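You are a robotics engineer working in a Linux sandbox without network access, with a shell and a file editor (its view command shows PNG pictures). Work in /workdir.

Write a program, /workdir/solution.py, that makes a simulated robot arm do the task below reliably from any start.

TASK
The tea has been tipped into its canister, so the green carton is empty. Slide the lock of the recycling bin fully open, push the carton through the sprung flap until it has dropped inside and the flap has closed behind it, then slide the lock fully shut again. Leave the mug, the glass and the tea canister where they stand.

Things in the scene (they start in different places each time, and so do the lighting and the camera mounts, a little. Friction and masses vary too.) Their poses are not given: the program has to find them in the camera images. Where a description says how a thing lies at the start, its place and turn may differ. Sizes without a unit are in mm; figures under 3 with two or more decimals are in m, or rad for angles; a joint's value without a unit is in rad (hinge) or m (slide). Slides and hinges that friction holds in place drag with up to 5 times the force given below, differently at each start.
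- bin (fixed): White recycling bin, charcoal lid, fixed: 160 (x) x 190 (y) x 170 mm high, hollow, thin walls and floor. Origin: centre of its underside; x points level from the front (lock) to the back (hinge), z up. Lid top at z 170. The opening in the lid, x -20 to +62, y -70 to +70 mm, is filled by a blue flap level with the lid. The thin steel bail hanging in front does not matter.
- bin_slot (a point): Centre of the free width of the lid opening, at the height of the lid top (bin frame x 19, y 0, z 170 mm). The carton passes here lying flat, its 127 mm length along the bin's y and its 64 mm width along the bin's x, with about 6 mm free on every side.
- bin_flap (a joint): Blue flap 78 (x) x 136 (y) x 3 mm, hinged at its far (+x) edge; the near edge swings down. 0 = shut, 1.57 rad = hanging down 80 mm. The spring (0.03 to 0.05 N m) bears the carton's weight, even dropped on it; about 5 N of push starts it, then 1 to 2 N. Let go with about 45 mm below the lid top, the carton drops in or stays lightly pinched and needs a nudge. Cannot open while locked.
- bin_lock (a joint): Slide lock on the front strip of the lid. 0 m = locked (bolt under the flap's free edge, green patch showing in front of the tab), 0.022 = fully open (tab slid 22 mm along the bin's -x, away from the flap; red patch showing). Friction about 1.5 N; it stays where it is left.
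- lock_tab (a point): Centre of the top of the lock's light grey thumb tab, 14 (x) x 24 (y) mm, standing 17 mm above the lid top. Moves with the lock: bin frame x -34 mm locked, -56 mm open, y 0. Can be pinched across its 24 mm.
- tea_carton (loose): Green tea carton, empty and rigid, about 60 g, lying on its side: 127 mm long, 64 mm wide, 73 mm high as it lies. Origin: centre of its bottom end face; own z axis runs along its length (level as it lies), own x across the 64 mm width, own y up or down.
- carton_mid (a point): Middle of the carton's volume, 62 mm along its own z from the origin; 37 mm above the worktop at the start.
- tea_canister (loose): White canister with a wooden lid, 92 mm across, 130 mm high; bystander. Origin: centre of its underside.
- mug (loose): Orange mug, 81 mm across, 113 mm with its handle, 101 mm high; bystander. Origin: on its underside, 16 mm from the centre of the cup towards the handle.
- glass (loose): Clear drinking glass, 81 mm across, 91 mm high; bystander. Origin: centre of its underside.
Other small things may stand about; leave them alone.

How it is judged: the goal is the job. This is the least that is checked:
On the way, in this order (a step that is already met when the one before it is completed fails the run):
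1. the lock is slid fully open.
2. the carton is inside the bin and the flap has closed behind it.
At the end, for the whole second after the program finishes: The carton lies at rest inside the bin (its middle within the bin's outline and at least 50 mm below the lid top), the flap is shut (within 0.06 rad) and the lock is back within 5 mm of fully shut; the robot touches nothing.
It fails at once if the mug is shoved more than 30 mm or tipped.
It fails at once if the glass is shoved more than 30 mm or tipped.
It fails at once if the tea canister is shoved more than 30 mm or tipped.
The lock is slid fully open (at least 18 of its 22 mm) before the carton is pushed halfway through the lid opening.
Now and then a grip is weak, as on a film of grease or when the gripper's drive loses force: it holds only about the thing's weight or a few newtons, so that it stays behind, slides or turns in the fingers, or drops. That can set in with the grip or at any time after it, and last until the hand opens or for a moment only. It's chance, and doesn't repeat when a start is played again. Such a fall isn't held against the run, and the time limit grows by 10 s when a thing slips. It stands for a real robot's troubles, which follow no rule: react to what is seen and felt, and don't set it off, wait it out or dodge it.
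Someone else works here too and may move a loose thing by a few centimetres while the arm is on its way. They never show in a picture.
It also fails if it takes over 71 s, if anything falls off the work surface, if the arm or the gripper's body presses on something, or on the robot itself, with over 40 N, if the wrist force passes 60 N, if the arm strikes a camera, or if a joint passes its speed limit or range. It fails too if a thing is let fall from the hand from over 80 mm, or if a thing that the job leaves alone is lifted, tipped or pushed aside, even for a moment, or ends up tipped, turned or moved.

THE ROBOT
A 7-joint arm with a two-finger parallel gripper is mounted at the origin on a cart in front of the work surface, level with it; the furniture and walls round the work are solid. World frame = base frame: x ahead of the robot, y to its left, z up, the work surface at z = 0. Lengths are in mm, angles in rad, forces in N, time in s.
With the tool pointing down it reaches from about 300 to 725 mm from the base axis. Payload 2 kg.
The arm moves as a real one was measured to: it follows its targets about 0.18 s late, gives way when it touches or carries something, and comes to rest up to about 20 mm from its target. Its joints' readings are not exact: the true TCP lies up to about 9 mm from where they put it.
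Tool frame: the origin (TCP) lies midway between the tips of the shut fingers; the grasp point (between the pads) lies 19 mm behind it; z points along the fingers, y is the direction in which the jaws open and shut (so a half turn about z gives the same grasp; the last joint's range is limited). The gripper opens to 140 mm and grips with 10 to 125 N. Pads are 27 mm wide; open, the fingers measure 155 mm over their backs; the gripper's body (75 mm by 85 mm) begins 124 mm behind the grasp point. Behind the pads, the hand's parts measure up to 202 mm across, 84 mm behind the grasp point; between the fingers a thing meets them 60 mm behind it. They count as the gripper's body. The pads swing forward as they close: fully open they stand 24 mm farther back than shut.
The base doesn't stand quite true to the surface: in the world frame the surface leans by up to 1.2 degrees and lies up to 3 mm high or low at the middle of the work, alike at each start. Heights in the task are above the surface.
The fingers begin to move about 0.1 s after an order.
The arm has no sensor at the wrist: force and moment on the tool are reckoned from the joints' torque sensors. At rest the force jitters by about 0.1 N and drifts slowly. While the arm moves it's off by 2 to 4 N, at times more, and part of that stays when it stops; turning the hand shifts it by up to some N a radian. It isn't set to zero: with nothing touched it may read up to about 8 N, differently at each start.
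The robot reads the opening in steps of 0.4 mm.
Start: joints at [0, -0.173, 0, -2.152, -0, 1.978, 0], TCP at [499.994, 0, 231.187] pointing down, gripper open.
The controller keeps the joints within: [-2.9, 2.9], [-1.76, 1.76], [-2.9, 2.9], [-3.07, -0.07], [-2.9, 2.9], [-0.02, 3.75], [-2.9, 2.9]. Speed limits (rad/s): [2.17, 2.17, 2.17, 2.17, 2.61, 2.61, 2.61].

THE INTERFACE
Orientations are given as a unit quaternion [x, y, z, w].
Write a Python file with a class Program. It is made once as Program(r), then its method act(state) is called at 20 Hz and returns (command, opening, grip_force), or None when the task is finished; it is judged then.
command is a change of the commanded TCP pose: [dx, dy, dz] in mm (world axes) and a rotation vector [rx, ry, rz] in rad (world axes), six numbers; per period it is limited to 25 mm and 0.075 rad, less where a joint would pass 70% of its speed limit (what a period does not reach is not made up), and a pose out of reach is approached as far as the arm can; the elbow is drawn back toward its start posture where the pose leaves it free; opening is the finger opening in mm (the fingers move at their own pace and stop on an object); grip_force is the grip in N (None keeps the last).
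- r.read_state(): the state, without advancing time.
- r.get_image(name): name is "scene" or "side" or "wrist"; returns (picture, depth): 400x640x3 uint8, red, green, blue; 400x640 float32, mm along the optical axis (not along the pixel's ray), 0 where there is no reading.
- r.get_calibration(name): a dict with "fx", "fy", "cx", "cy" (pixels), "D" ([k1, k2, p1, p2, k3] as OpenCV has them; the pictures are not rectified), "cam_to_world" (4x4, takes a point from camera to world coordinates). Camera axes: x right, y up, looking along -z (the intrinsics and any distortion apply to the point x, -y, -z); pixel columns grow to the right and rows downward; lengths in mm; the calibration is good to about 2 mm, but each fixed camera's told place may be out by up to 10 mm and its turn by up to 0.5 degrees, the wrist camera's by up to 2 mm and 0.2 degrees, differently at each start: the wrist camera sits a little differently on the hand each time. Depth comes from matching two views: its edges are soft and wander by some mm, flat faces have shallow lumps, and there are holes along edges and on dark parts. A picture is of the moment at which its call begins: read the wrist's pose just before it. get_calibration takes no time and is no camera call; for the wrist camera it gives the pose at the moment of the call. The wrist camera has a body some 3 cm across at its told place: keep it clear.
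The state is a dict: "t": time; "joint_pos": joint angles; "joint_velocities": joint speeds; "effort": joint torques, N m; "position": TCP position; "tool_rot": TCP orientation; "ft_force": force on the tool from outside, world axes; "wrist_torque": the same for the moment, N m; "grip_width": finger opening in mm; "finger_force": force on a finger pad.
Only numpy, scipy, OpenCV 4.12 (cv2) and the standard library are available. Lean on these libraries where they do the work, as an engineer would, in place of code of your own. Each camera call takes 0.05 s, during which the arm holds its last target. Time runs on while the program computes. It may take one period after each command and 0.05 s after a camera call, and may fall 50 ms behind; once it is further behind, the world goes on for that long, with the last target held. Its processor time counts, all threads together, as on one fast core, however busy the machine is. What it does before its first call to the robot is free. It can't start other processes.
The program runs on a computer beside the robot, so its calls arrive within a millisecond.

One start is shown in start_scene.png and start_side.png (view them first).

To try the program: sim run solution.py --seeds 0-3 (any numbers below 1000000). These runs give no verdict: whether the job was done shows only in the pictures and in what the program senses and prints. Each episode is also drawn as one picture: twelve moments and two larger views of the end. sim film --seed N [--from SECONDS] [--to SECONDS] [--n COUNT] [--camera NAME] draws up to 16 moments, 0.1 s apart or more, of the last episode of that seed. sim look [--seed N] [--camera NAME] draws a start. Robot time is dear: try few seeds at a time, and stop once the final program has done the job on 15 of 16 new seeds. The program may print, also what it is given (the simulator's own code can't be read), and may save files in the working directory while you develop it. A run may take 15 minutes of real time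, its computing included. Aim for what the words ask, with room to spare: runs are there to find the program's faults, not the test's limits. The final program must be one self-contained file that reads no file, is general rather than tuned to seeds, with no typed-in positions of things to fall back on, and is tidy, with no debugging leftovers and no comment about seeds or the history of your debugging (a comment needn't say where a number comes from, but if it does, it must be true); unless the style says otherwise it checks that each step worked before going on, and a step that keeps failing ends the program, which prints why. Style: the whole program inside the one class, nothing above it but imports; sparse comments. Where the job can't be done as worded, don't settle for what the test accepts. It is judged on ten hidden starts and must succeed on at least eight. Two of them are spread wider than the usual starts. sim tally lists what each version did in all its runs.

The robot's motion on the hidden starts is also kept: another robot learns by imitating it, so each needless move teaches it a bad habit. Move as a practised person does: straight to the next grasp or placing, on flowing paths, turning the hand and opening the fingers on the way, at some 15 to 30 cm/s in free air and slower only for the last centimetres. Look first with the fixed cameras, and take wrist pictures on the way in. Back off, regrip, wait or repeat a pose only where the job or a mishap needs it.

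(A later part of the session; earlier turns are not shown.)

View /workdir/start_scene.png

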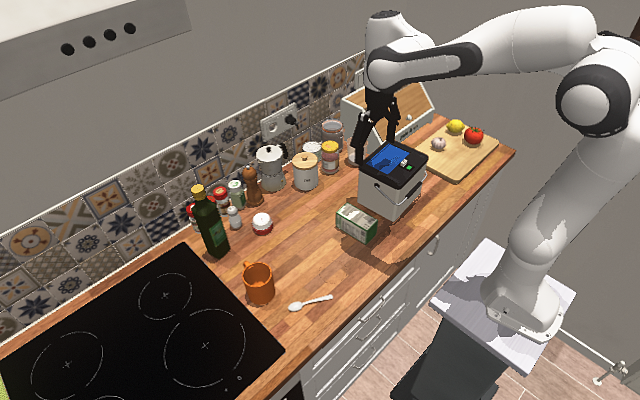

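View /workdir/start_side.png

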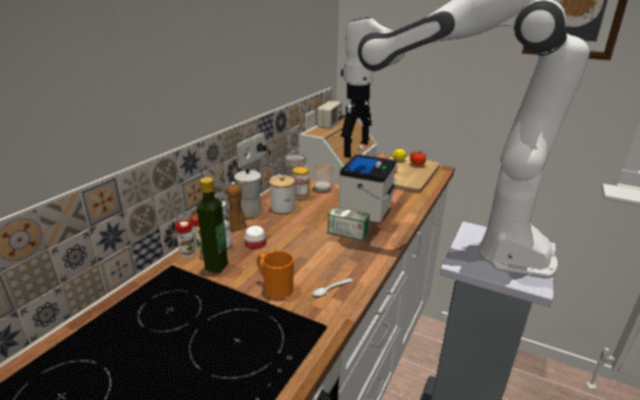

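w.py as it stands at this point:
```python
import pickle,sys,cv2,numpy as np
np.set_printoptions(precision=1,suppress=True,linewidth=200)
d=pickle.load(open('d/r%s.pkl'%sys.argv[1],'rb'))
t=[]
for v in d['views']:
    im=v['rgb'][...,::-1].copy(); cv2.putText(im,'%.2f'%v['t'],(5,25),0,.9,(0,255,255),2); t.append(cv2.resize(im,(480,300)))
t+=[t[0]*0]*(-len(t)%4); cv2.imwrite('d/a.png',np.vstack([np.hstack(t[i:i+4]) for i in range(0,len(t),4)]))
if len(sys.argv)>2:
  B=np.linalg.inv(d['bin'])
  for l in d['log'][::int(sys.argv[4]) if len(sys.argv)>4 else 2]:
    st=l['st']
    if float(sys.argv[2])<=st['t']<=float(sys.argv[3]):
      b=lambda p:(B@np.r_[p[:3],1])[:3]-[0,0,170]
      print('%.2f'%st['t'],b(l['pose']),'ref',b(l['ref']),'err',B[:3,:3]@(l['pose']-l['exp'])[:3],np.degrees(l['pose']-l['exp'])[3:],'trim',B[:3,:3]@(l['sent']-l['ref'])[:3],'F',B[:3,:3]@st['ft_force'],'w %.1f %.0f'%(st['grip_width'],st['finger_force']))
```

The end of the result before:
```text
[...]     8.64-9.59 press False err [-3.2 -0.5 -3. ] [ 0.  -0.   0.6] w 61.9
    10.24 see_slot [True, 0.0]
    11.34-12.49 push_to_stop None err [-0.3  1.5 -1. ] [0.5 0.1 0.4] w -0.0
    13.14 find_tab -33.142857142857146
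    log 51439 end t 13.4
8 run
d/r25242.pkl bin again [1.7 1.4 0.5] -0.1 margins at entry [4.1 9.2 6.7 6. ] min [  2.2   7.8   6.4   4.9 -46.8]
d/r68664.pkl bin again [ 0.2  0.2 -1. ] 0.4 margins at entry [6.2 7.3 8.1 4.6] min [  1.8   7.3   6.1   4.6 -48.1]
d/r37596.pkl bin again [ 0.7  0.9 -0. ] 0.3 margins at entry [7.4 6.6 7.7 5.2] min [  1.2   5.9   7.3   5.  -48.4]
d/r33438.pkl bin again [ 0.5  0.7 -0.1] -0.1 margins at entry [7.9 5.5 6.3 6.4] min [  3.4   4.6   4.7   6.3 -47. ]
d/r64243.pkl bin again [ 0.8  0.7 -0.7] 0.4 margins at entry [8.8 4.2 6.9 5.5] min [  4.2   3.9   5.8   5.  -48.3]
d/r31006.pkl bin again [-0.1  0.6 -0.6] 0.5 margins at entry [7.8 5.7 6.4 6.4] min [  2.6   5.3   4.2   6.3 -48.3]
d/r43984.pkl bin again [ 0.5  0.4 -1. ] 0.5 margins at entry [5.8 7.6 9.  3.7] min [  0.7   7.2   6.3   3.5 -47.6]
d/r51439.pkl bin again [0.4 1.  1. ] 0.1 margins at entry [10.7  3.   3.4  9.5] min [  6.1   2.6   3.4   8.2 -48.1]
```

```bash
cd /workdir; cat > fault.py <<'E'

_Dev=Program
class Program(_Dev):
    fired=None
    def act(s,st):
        c=super().act(st)
        if c is None: return c
        if s.fired is None and s.bin is not None and s.holding() and st['finger_force']>20:
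            b=np.linalg.inv(s.bin)@np.r_[s.pose[:3],1]; d=np.hypot(b[0]-19,b[1])
            if {'stay':s.pose[2]>53,'air':s.pose[2]>200,'edge':d<105,'lid':d<45,'flap':d<10 and b[2]<222,'half':d<10 and b[2]<200}[MODE]:
                s.fired=st['t']; print('FAULT at',st['t'],b)
        if s.fired is not None and st['t']-s.fired<(0.3 if MODE not in('flap','half') else 0): return c[0],72,c[2]
        if s.fired is not None and MODE in('flap','half') and st['t']-s.fired<1.2 and s.opening==0: return c[0],64.5,c[2]
        return c
E
cat > gf.sh <<'E'
(cat solution.py devtail.py; echo "MODE='$1'"; cat fault.py) > dev.py; sim run dev.py --seeds $2 | grep -v -e grasp_pose -e line_up -e find_bin -e refine_bin -e push_to
E
sh gf.sh stay 4; sh gf.sh air 5; sh gf.sh edge 6-7; sh gf.sh lid 8; sh gf.sh flap 9; sh gf.sh half 10
```

```text
seed 4: ran (19.01 s, 0.06 s of it while the program computed)
  peaks (forces smoothed over 0.04 s; joint_speed as a share of its limit): {'wrist_N': 9.48, 'joint_speed': 0.51}
  printed:
    0.10 find_carton [ 478.5 -191.4   73.    42.     0.     0. ]
    3.11 find_tab -56.0
    4.86 track_carton [ 478.7 -192.5   68.4   44.3    0.     0. ]
    5.16 track_carton [ 478.5 -190.2   67.9   44.6    0.     0. ]
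    5.16-5.81 press False err [-1.7 -0.4 -1.2] [-0.1  0.6  0.2] w 89.1
    FAULT at 6.5083 [  61.2 -313.5   55.9    1. ]
    6.66 in_hand None
    6.66-7.66 abandon_hold None err [ 0.5 -0.8 -0.5] [ 0.2 -0.3 -0.3] w 99.9
    7.66 find_carton [ 465.4 -161.3   73.    60.     0.     0. ]
    8.76 track_carton [ 469.3 -174.1   68.8   59.7    0.     0. ]
    9.11 track_carton [ 470.1 -172.3   68.5   59.8    0.     0. ]
    9.11-9.81 press False err [-1.6 -0.3  1.3] [-0.   0.4  0.2] w 98.1
    10.86 in_hand [ 1.8  0.  23.2  0.  -0.3 -0.1]
    12.26 in_hand [ 1.8 -0.1 23.2  0.  -0.3  0.2]
    12.91-13.91 press False err [-2.  -0.4 -2.8] [-0.   0.1  0.4] w 61.9
    14.56 see_slot [True, 0.0]
    17.46 find_tab -33.75
    log 68664 end t 17.7
seed 4 drawn, picture: /workdir/pics/film_43_4.png
1 run
seed 5: ran (21.1 s)
  peaks (forces smoothed over 0.04 s; joint_speed as a share of its limit): {'wrist_N': 9.05, 'joint_speed': 0.36}
  printed:
    0.10 find_carton [ 445.9 -100.4   73.    18.     0.     0. ]
    3.10 find_tab -55.5
    4.60 track_carton [ 444.9 -101.7   70.8   18.2    0.     0. ]
    4.90 track_carton [446.3 -99.6  70.9  18.3   0.    0. ]
    4.90-5.60 press False err [-1.2  0.9  0.5] [ 0.   0.4 -0.1] w 89.1
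    6.65 in_hand [ 0.6 -0.1 24.1 -0.  -1.   0.3]
    FAULT at 6.9 [-149.5 -220.5  202.1    1. ]
    7.05 in_hand None
    7.05-8.05 abandon_hold None err [ 0.8 -0.4 -1.3] [ 0.  -0.1 -0.3] w 99.9
    8.05 find_carton [411.3   2.9  73.   54.    0.    0. ]
    9.40 track_carton [407.5  10.2  63.7  56.6   0.    0. ]
    9.70 track_carton [407.5  12.5  63.7  56.9   0.    0. ]
    9.70-10.40 press False err [-1.3 -1.   1.4] [-0.   0.2  0.3] w 98.1
    11.45 in_hand [ 2.1  0.1 24.   0.  -1.6 -0.4]
    12.50 in_hand [ 2.2  0.1 23.9  0.  -1.5 -0.2]
    13.20-14.10 press False err [-0.1 -0.3  0.6] [ 0.1 -0.1 -0. ] w 70.9
    14.80 see_slot [False, np.float64(6.1120694218076315)]
    15.05-15.85 press False err [-2.7 -0.6 -2.7] [0.1 0.2 0.6] w 0.0
    16.65 see_slot [True, 0.0]
    19.55 find_tab -33.5
    log 37596 end t 19.8
seed 5 drawn, picture: /workdir/pics/film_44_5.png
1 run
seed 6: ran (18.39 s, 0.19 s of it while the program computed)
  peaks (forces smoothed over 0.04 s; joint_speed as a share of its limit): {'wrist_N': 17.6, 'joint_speed': 0.34}
  printed:
    0.10 find_carton [541.7 240.4  73.   -6.    0.    0. ]
    3.06 find_tab -55.5
    4.71 track_carton [544.8 223.9  76.9  -7.5   0.    0. ]
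    5.01 track_carton [544.2 225.5  77.   -7.5   0.    0. ]
    5.01-5.66 press False err [-3.8  2.7 -2.1] [ 0.1  0.7 -0.1] w 89.1
    6.66 in_hand [-3.5 -0.2 24.5 -0.  -1.1  0.7]
    FAULT at 7.7583 [ 65.6  93.3 250.6   1. ]
    7.91 in_hand None
    7.91-8.91 abandon_hold None err [ 0.1  0.4 -0.7] [ 0.   0.  -0.1] w 99.9
    8.91 find_carton [506.4  -2.2 243.  -60.    0.    0. ]
    9.59 track_carton [506.   -1.4 241.8 -63.5   0.    0. ]
    9.59 track_carton [506.   -1.4 242.  -63.4   0.    0. ]
    9.59-10.29 press False err [-0.7 -2.2 -1.6] [ 0.9  0.  -0.1] w 98.1
    10.94 in_hand [-2.7 -0.1 25.5  0.  -0.6  0.4]
    11.39 in_hand [-2.7 -0.1 25.5  0.  -0.7  0.4]
    12.09-13.04 press False err [-2.  -0.7 -2.6] [-0.3  0.1 -0.4] w 61.9
    13.69 see_slot [True, 0.0]
    16.84 find_tab -33.0
    log 25242 end t 17.1
seed 7: ran (17.87 s, 0.07 s of it while the program computed)
  peaks (forces smoothed over 0.04 s; joint_speed as a share of its limit): {'wrist_N': 14.84, 'joint_speed': 0.52}
  printed:
    0.10 find_carton [551.6 185.2  73.   24.    0.    0. ]
    2.95 find_tab -56.0
    4.40 track_carton [571.6 169.9  75.8  27.5   0.    0. ]
    4.65 track_carton [571.6 171.4  75.7  27.4   0.    0. ]
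    4.65-5.30 press False err [-0.8  0.1 -3.2] [-0.   0.6  0.3] w 89.1
    6.30 in_hand [-1.9 -0.1 24.7  0.  -1.4  0.2]
    FAULT at 7.25 [ 12.7  97.5 250.2   1. ]
    7.40 in_hand None
    7.40-8.40 abandon_hold None err [-0.2  0.9 -1.7] [-0.  -0.2  0.4] w 99.9
    8.40 find_carton [558.2   6.4 243.   66.    0.    0. ]
    9.03 track_carton [556.5   4.5 242.   65.9   0.    0. ]
    9.03 track_carton [556.7   4.3 242.1  65.7   0.    0. ]
    9.03-9.72 press False err [-0.7 -0.7 -1.8] [0.5 0.4 0.1] w 98.1
    10.38 in_hand [ 1.6 -0.  25.4  0.  -1.2  0.1]
    10.82 in_hand [ 1.6  0.  25.4 -0.  -1.2 -0.1]
    11.72-12.68 press False err [-2.1 -0.1 -2.2] [-0.1  0.   0.3] w 61.9
    13.32 see_slot [True, 0.0]
    16.32 find_tab -33.0
    log 33438 end t 16.6
seed 6 drawn, picture: /workdir/pics/film_46_6.png
seed 7 drawn, picture: /workdir/pics/film_46_7.png
2 run
seed 8: ran (19.6 s)
  peaks (forces smoothed over 0.04 s; joint_speed as a share of its limit): {'wrist_N': 9.21, 'joint_speed': 0.52}; upsets: ['tea_carton was moved 16 mm at 5.4 s']
  printed:
    0.10 find_carton [ 435.5 -193.1   73.    66.     0.     0. ]
    3.50 find_tab -55.5
    5.60 track_carton [ 440.6 -187.8   69.3   63.9    0.     0. ]
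    5.90 track_carton [ 441.3 -185.7   68.8   64.1    0.     0. ]
    5.90-6.60 press False err [-1.4  0.1 -0.3] [0.  0.3 0.3] w 89.1
    7.60 in_hand [ 4.1  0.  23.8  0.  -1.1 -0. ]
    FAULT at 9.5 [  8.8 -42.6 250.1   1. ]
    9.55 in_hand [ 4.1 -0.  23.7  0.  -1.   0.1]
    10.15 in_hand None
    10.15-11.15 abandon_hold None err [ 0.7  1.2 -1.8] [0.  0.1 0.4] w 99.9
    11.15 find_carton [536.2 210.1 243.   84.    0.    0. ]
    11.15 track_carton [537.  208.2 244.4  84.6   0.    0. ]
    11.15 track_carton [537.  208.2 244.4  84.6   0.    0. ]
    11.40-12.05 press False err [ 0.3 -2.4  0.2] [-0.1  0.4 -0.1] w 98.1
    12.70 in_hand [ 0.6  0.1 23.8  0.  -1.2 -0.2]
    12.90 in_hand [ 0.6  0.1 23.8 -0.  -1.2 -0.5]
    13.55-14.55 press False err [-1.9 -1.  -2.2] [0.1 0.  0.4] w 61.9
    15.20 see_slot [True, 0.0]
    18.05 find_tab -33.75
    log 31006 end t 18.3
seed 8 drawn, picture: /workdir/pics/film_47_8.png
1 run
seed 9: ran (15.3 s)
  peaks (forces smoothed over 0.04 s; joint_speed as a share of its limit): {'wrist_N': 14.21, 'joint_speed': 0.45}; upsets: ['tea_carton was moved 22 mm at 4.8 s']
  printed:
    0.10 find_carton [577.5 -54.4  73.  -72.    0.    0. ]
    3.70 find_tab -56.0
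    5.25 track_carton [561.8 -61.8  71.2 -68.    0.    0. ]
    5.55 track_carton [561.5 -60.   71.1 -67.4   0.    0. ]
    5.55-6.20 press False err [-2.1  2.1 -0.2] [-0.   0.1 -0.5] w 89.1
    7.25 in_hand [-2.8 -0.2 24.9 -0.   0.7  0.7]
    8.45 in_hand [-2.9 -0.2 24.8 -0.   0.6  0.6]
    FAULT at 9.5 [ 19.8  -1.8 220.6   1. ]
    9.10-10.10 press False err [-2.5 -1.  -2.4] [ 0.  -0.2 -0.5] w 64.4
    10.75 see_slot [True, 0.0]
    13.75 find_tab -34.75
    log 43984 end t 14.0
seed 9 drawn, picture: /workdir/pics/film_48_9.png
1 run
seed 10: ran (15.2 s)
  peaks (forces smoothed over 0.04 s; joint_speed as a share of its limit): {'wrist_N': 9.05, 'joint_speed': 0.41}
  printed:
    0.10 find_carton [ 587.  -114.5   73.   -66.     0.     0. ]
    3.45 find_tab -55.75
    5.05 track_carton [ 593.5 -138.    69.6  -70.8    0.     0. ]
    5.35 track_carton [ 594.1 -136.4   69.5  -70.6    0.     0. ]
    5.35-6.00 press False err [-0.1  3.1 -3.4] [ 0.3  0.2 -0.6] w 89.1
    7.00 in_hand [-3.5  0.  23.7  0.   0.6 -0. ]
    8.35 in_hand [-3.5  0.1 23.7 -0.   0.6 -0.3]
    FAULT at 9.85 [ 16.1  -3.6 197.7   1. ]
    9.10-10.10 press False err [-1.6 -0.3 -3.8] [ 0.  -0.1 -0.3] w 64.4
    10.75 see_slot [True, 0.0]
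    13.65 find_tab -34.0
    log 64243 end t 13.9
seed 10 drawn, picture: /workdir/pics/film_49_10.png
1 run
```

```bash
cd /workdir; sim film --seed 9 --from 9.3 --to 10.8 --n 8 --camera wrist;  python3 w.py 43984 9 11
```

View /workdir/pics/part_3_9.png

```text
picture: /workdir/pics/part_3_9.png
9.00 [14.9 -3.1 62.1] ref [17.7 -0.9 57.3] err [-2.8 -2.2 -0.2] [ 0.3 -0.5 -1.1] trim [5.9 1.6 1.2] F [-4.5 -3.3 -3. ] w 61.9 52
9.10 [17.9 -1.9 57.9] ref [17.7 -0.9 57. ] err [ 0.2 -0.9 -0. ] [ 0.1 -0.3 -0.8] trim [3.5 0.9 1.4] F [-5.2 -3.7 -2.7] w 61.9 52
9.20 [18.7 -1.6 55.6] ref [17.7 -0.9 54.2] err [ 1.  -0.7 -1.7] [ 0.1 -0.2 -0.7] trim [3.8 1.5 1.5] F [-5.  -4.1 -1.8] w 61.9 52
9.30 [17.8 -1.4 54.9] ref [17.7 -0.9 49.1] err [ 0.1 -0.4 -2.1] [ 0.1 -0.3 -0.7] trim [ 4.6  1.4 -0.1] F [-4.9 -4.2 -1.7] w 61.9 52
9.40 [17.8 -0.3 53.7] ref [17.7 -0.9 41.9] err [ 0.1  0.6 -0.6] [ 0.1 -0.2 -0.6] trim [ 4.   0.2 -2.8] F [-4.9 -4.1 -1.5] w 61.9 52
9.50 [18.6  0.4 49.7] ref [17.7 -0.9 33.5] err [1.  1.3 0.6] [ 0.1 -0.1 -0.3] trim [ 3.  -0.5 -4. ] F [-4.3 -4.2 -1.2] w 61.9 52
9.60 [18.7 -0.1 43.3] ref [17.7 -0.9 24.7] err [1.  0.9 1.3] [ 0.1 -0.  -0.1] trim [ 2.9 -0.2 -5. ] F [-5.4 -4.1  1.9] w 61.9 52
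9.70 [17.2 -0.8 36.8] ref [17.7 -0.9 16.4] err [-0.4  0.2  3.2] [ 0.1 -0.  -0.2] trim [ 4.8  0.4 -6.6] F [-6.  -4.6  2.5] w 64.4 2
9.80 [15.3 -1.5 28.8] ref [17.7 -0.9  9.2] err [-2.3 -0.5  4. ] [ 0.  -0.1 -0.3] trim [ 6.7  0.9 -6.1] F [-6.6 -4.5  1.5] w 64.4 2
9.90 [14.4 -1.9 18.3] ref [17.7 -0.9  4.1] err [-3.3 -1.   1.9] [ 0.  -0.1 -0.4] trim [ 8.1  1.4 -2.6] F [-5.9 -4.2  0.3] w 64.4 2
10.00 [14.8 -2.2  7.9] ref [17.7 -0.9  1.3] err [-2.9 -1.3 -1.3] [ 0.  -0.2 -0.4] trim [8.5 2.1 1.6] F [-6.3 -3.5 -2.6] w 64.4 2
10.10 [15.9 -2.3  1.1] ref [17.7 -0.9  1. ] err [-1.8 -1.3 -2.9] [ 0.  -0.2 -0.5] trim [8.3 2.5 3.6] F [-6.4 -4.2 -3.1] w 64.4 2
10.20 [17.  -1.9 -1. ] ref [17.7 -0.9  1. ] err [-0.6 -1.  -2.3] [ 0.  -0.2 -0.4] trim [8.  2.5 2.8] F [-6.1 -4.3 -2.7] w 64.4 3
10.30 [18.9 -1.1 -0.6] ref [17.7 -0.6  4.2] err [ 1.2 -0.2 -1.6] [ 0.  -0.1 -0.1] trim [6.  2.2 5.9] F [-5.9 -4.3 -2.8] w 79.8 0
10.40 [19.6 -0.6 -0.4] ref [17.7  0.1 12.8] err [ 1.9  0.3 -1.3] [ 0. -0. -0.] trim [5.6 2.3 9.1] F [-5.8 -4.4 -3.3] w 79.8 0
10.50 [19.8 -0.1  0.8] ref [17.8  1.1 23.3] err [ 2.1  0.6 -3.4] [ 0.1 -0.   0. ] trim [ 4.5  2.  12.8] F [-6.  -4.4 -4.7] w 79.8 0
10.60 [22.1  1.8  6.6] ref [17.8  1.9 31.8] err [ 4.4  1.7 -6.2] [0.1 0.1 0.5] trim [ 0.4  0.  13.4] F [-5.8 -4.3 -4.9] w 79.8 0
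10.70 [24.2  3.6 17.5] ref [17.8  2.2 35.1] err [ 6.5  2.5 -5.8] [0.1 0.2 0.9] trim [-2.8 -1.3  8.8] F [-4.7 -3.5 -4.2] w 79.8 0
10.85 [21.3  1.9 34.1] ref [14.4  2.2 35. ] err [ 3.5 -0.2 -0.2] [ 0.1 -0.1  0.8] trim [-2.8  1.9  0.8] F [-5.  -3.6 -2.1] w 79.8 0
10.95 [19.9  1.  38.6] ref [ 4.8  2.2 34.8] err [ 3.  -1.1  3.5] [ 0.1 -0.1  0.9] trim [-8.8  1.1 -0.5] F [-5.2 -3.9 -2.5] w 70.2 0
```

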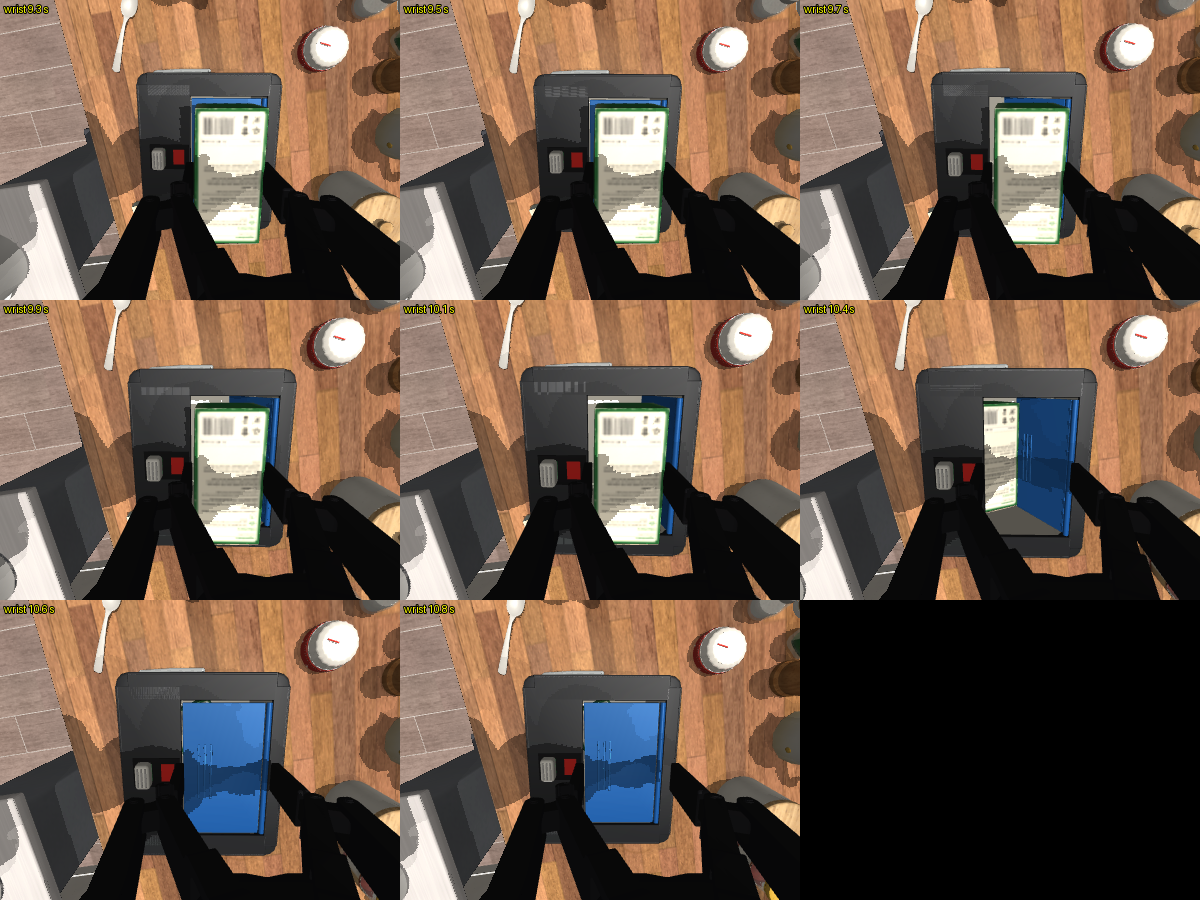

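```bash
cd /workdir; sed -i "s/c\[0\],64.5/c[0],67.5/; s/'edge':d<105/'edge':d<170 and s.pose[2]>200/; s/b\[2\]<222/b[2]<228/; s/b\[2\]<200\}/b[2]<212}/" fault.py; sh gf.sh flap 9; sh gf.sh half 10; sh gf.sh edge 11-14 | grep -v track
```

```text
seed 9: ran (20.2 s)
  peaks (forces smoothed over 0.04 s; joint_speed as a share of its limit): {'wrist_N': 14.21, 'joint_speed': 0.45}; upsets: ['tea_carton was moved 22 mm at 4.8 s']
  printed:
    0.10 find_carton [577.5 -54.4  73.  -72.    0.    0. ]
    3.70 find_tab -56.0
    5.25 track_carton [561.8 -61.8  71.2 -68.    0.    0. ]
    5.55 track_carton [561.5 -60.   71.1 -67.4   0.    0. ]
    5.55-6.20 press False err [-2.1  2.1 -0.2] [-0.   0.1 -0.5] w 89.1
    7.25 in_hand [-2.8 -0.2 24.9 -0.   0.7  0.7]
    8.45 in_hand [-2.9 -0.2 24.8 -0.   0.6  0.6]
    FAULT at 9.15 [ 19.9  -3.8 227.4   1. ]
    9.10-10.15 press False err [-0.9  0.1 -0.3] [ 0.  -0.1 -0.3] w 67.7
    10.80 see_slot [False, np.float64(72.66301545084906)]
    11.75 find_carton [523. 199. 243.  78.   0.   0.]
    11.75 track_carton [524.2 201.4 244.9  80.    0.    0. ]
    11.75 track_carton [524.2 201.4 244.9  80.    0.    0. ]
    11.75-12.55 press False err [-0.2 -0.5 -1.9] [-0.1 -0.4 -0.4] w 98.1
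    13.25 in_hand [-0.6 -0.2 23.3  0.   1.   1. ]
    13.45 in_hand [-0.6 -0.2 23.3  0.   1.   0.9]
    13.90-14.95 press False err [-2.4  0.7 -2.1] [ 0.   0.1 -0.6] w 61.9
    15.60 see_slot [True, 0.0]
    18.65 find_tab -33.5
    log 43984 end t 18.9
seed 9 drawn, picture: /workdir/pics/film_50_9.png
1 run
seed 10: ran (14.9 s)
  peaks (forces smoothed over 0.04 s; joint_speed as a share of its limit): {'wrist_N': 8.42, 'joint_speed': 0.41}
  printed:
    0.10 find_carton [ 587.  -114.5   73.   -66.     0.     0. ]
    3.45 find_tab -55.75
    5.05 track_carton [ 593.5 -138.    69.6  -70.8    0.     0. ]
    5.35 track_carton [ 594.1 -136.4   69.5  -70.6    0.     0. ]
    5.35-6.00 press False err [-0.1  3.1 -3.4] [ 0.3  0.2 -0.6] w 89.1
    7.00 in_hand [-3.8  0.1 19.4 -0.  -0.5 -0.3]
    8.35 in_hand [-3.8  0.1 19.4  0.  -0.6 -0.5]
    FAULT at 9.5 [ 18.4  -3.6 208.2   1. ]
    8.80-9.85 press False err [ 0.4 -0.1 -4.8] [-0.1 -0.1 -0.2] w 67.7
    10.50 see_slot [True, 0.0]
    13.35 find_tab -34.0
    log 64243 end t 13.6
seed 10 drawn, picture: /workdir/pics/film_51_10.png
1 run
seed 11: ran (20.22 s, 0.23 s of it while the program computed)
  peaks (forces smoothed over 0.04 s; joint_speed as a share of its limit): {'wrist_N': 11.44, 'joint_speed': 0.39}
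  printed:
    0.10 find_carton [489.2  44.5  73.   78.    0.    0. ]
    3.35 find_tab -55.25
    5.20-5.85 press False err [-1.  -0.3 -3.4] [ 0.3 -0.2  0.6] w 89.1
    6.85 in_hand [ 2.5  0.2 24.8  0.   0.1 -0.7]
    FAULT at 7.4 [ 62.4 164.3 243.8   1. ]
    7.55 in_hand None
    7.55-8.55 abandon_hold None err [ 0.5 -0.4 -2.2] [-0.4 -0.1 -0.1] w 99.9
    8.55 find_carton [435.1  98.7  73.  -78.    0.    0. ]
    10.52-11.17 press False err [-1.5 -0.4  0.1] [-0.1 -0.2  0.3] w 98.1
    12.22 in_hand [ 3.2 -0.1 24.5  0.  -0.   0.3]
    13.47 in_hand [ 3.1 -0.1 24.5  0.   0.1  0.5]
    14.12-15.07 press False err [-3.4  0.3 -3.5] [-0.  -0.1  0.5] w 61.9
    15.72 see_slot [True, 0.0]
    18.68 find_tab -33.25
    log 51439 end t 18.9
seed 12: ran (23.42 s, 0.62 s of it while the program computed)
  peaks (forces smoothed over 0.04 s; joint_speed as a share of its limit): {'wrist_N': 15.58, 'joint_speed': 0.51}
  printed:
    0.48 find_carton [508.8  69.4  73.  -30.    0.    0. ]
    3.77 find_tab -55.0
    5.62-6.28 press False err [-1.2 -1.7 -1.9] [-0.   0.5  0. ] w 89.1
    7.28 in_hand [-1.5 -0.2 24.7  0.  -0.9  0.6]
    FAULT at 7.925 [ 61.3 152.8 250.5   1. ]
    8.07 in_hand None
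    8.07-9.07 abandon_hold None err [ 1.8  2.1 -2.7] [0.1 0.1 0.1] w 99.9
    9.07 find_carton [609.9  47.   73.   12.    0.    0. ]
    11.42-12.07 press False err [ 0.4  0.6 -1.7] [-0.   0.2  0.1] w 98.1
    13.07 in_hand [-0.6  0.  22.  -0.  -1.2 -0. ]
    14.87 in_hand [-0.5  0.  22.   0.  -1.2 -0.1]
    15.32-16.27 press False err [-0.6 -0.4 -2.5] [-0.2 -0.1 -0.1] w 70.5
    16.97 see_slot [False, np.float64(9.047274246342909)]
    17.22-18.02 press False err [-3.   0.7 -2.2] [ 0.1  0.4 -0.4] w 0.0
    18.82 see_slot [True, 0.0]
    21.87 find_tab -33.333333333333336
    log 25280 end t 22.1
seed 13: ran (20.94 s, 0.64 s of it while the program computed)
  peaks (forces smoothed over 0.04 s; joint_speed as a share of its limit): {'wrist_N': 11.7, 'joint_speed': 0.33}; upsets: ['tea_carton was moved 32 mm at 4.7 s']
  printed:
    0.50 find_carton [619.4  62.8  73.   66.    0.    0. ]
    3.57 find_tab -56.0
    5.64-6.34 press False err [-3.   0.7 -0.2] [-0.1  0.1  0.5] w 89.1
    7.34 in_hand [ 1.5  0.1 24.2  0.  -1.  -0.3]
    FAULT at 7.9917 [ 94.1 146.8 253.6   1. ]
    8.14 in_hand None
    8.14-9.14 abandon_hold None err [-2.1  1.6  0.3] [ 0.  -0.3  0.1] w 99.9
    9.14 find_carton [523.1  97.2  73.  -90.    0.    0. ]
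    11.09-11.74 press False err [-0.1  1.8 -1.5] [-0.1 -0.2  0.1] w 98.1
    12.74 in_hand [ 1.5  0.  22.5  0.   0.3 -0.2]
    13.89 in_hand [ 1.6 -0.  22.5  0.   0.3  0.2]
    14.74-15.64 press False err [-1.7 -1.9 -2.1] [0.  0.4 0.1] w 70.9
    16.34 see_slot [True, 0.0]
    19.39 find_tab -33.857142857142854
    log 45096 end t 19.6
seed 14: ran (20.17 s, 0.57 s of it while the program computed)
  peaks (forces smoothed over 0.04 s; joint_speed as a share of its limit): {'wrist_N': 12.73, 'joint_speed': 0.53}
  printed:
    0.53 find_carton [653.6  37.1  73.  -66.    0.    0. ]
    3.44 find_tab -55.75
    5.49-6.14 press False err [-2.3  0.1 -2.6] [ 0.   0.5 -0.6] w 89.1
    7.19 in_hand [-3.3 -0.1 23.1  0.  -0.5  0.6]
    FAULT at 7.8417 [172.7  46.2 255.5   1. ]
    7.99 in_hand None
    7.99-8.99 abandon_hold None err [-2.2  1.9 -1.8] [ 0.2  0.1 -0. ] w 99.9
    8.99 find_carton [595.5 -16.7  73.  -42.    0.    0. ]
    10.72-11.42 press False err [-2.8 -1.1  0.7] [ 0.5  0.1 -0.3] w 98.1
    12.52 in_hand [-19.9  -0.3  22.8   0.    0.6   1.3]
    13.37 in_hand [-19.8  -0.2  22.8  -0.    0.7   1. ]
    13.82-14.82 press False err [-1.9 -0.8 -3.7] [ 0.1  0.2 -0.3] w 61.9
    15.52 see_slot [True, 0.0]
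    18.62 find_tab -34.25
    log 29972 end t 18.9
seed 11 drawn, picture: /workdir/pics/film_55_11.png
seed 12 drawn, picture: /workdir/pics/film_55_12.png
seed 13 drawn, picture: /workdir/pics/film_55_13.png
seed 14 drawn, picture: /workdir/pics/film_55_14.png
4 run
```

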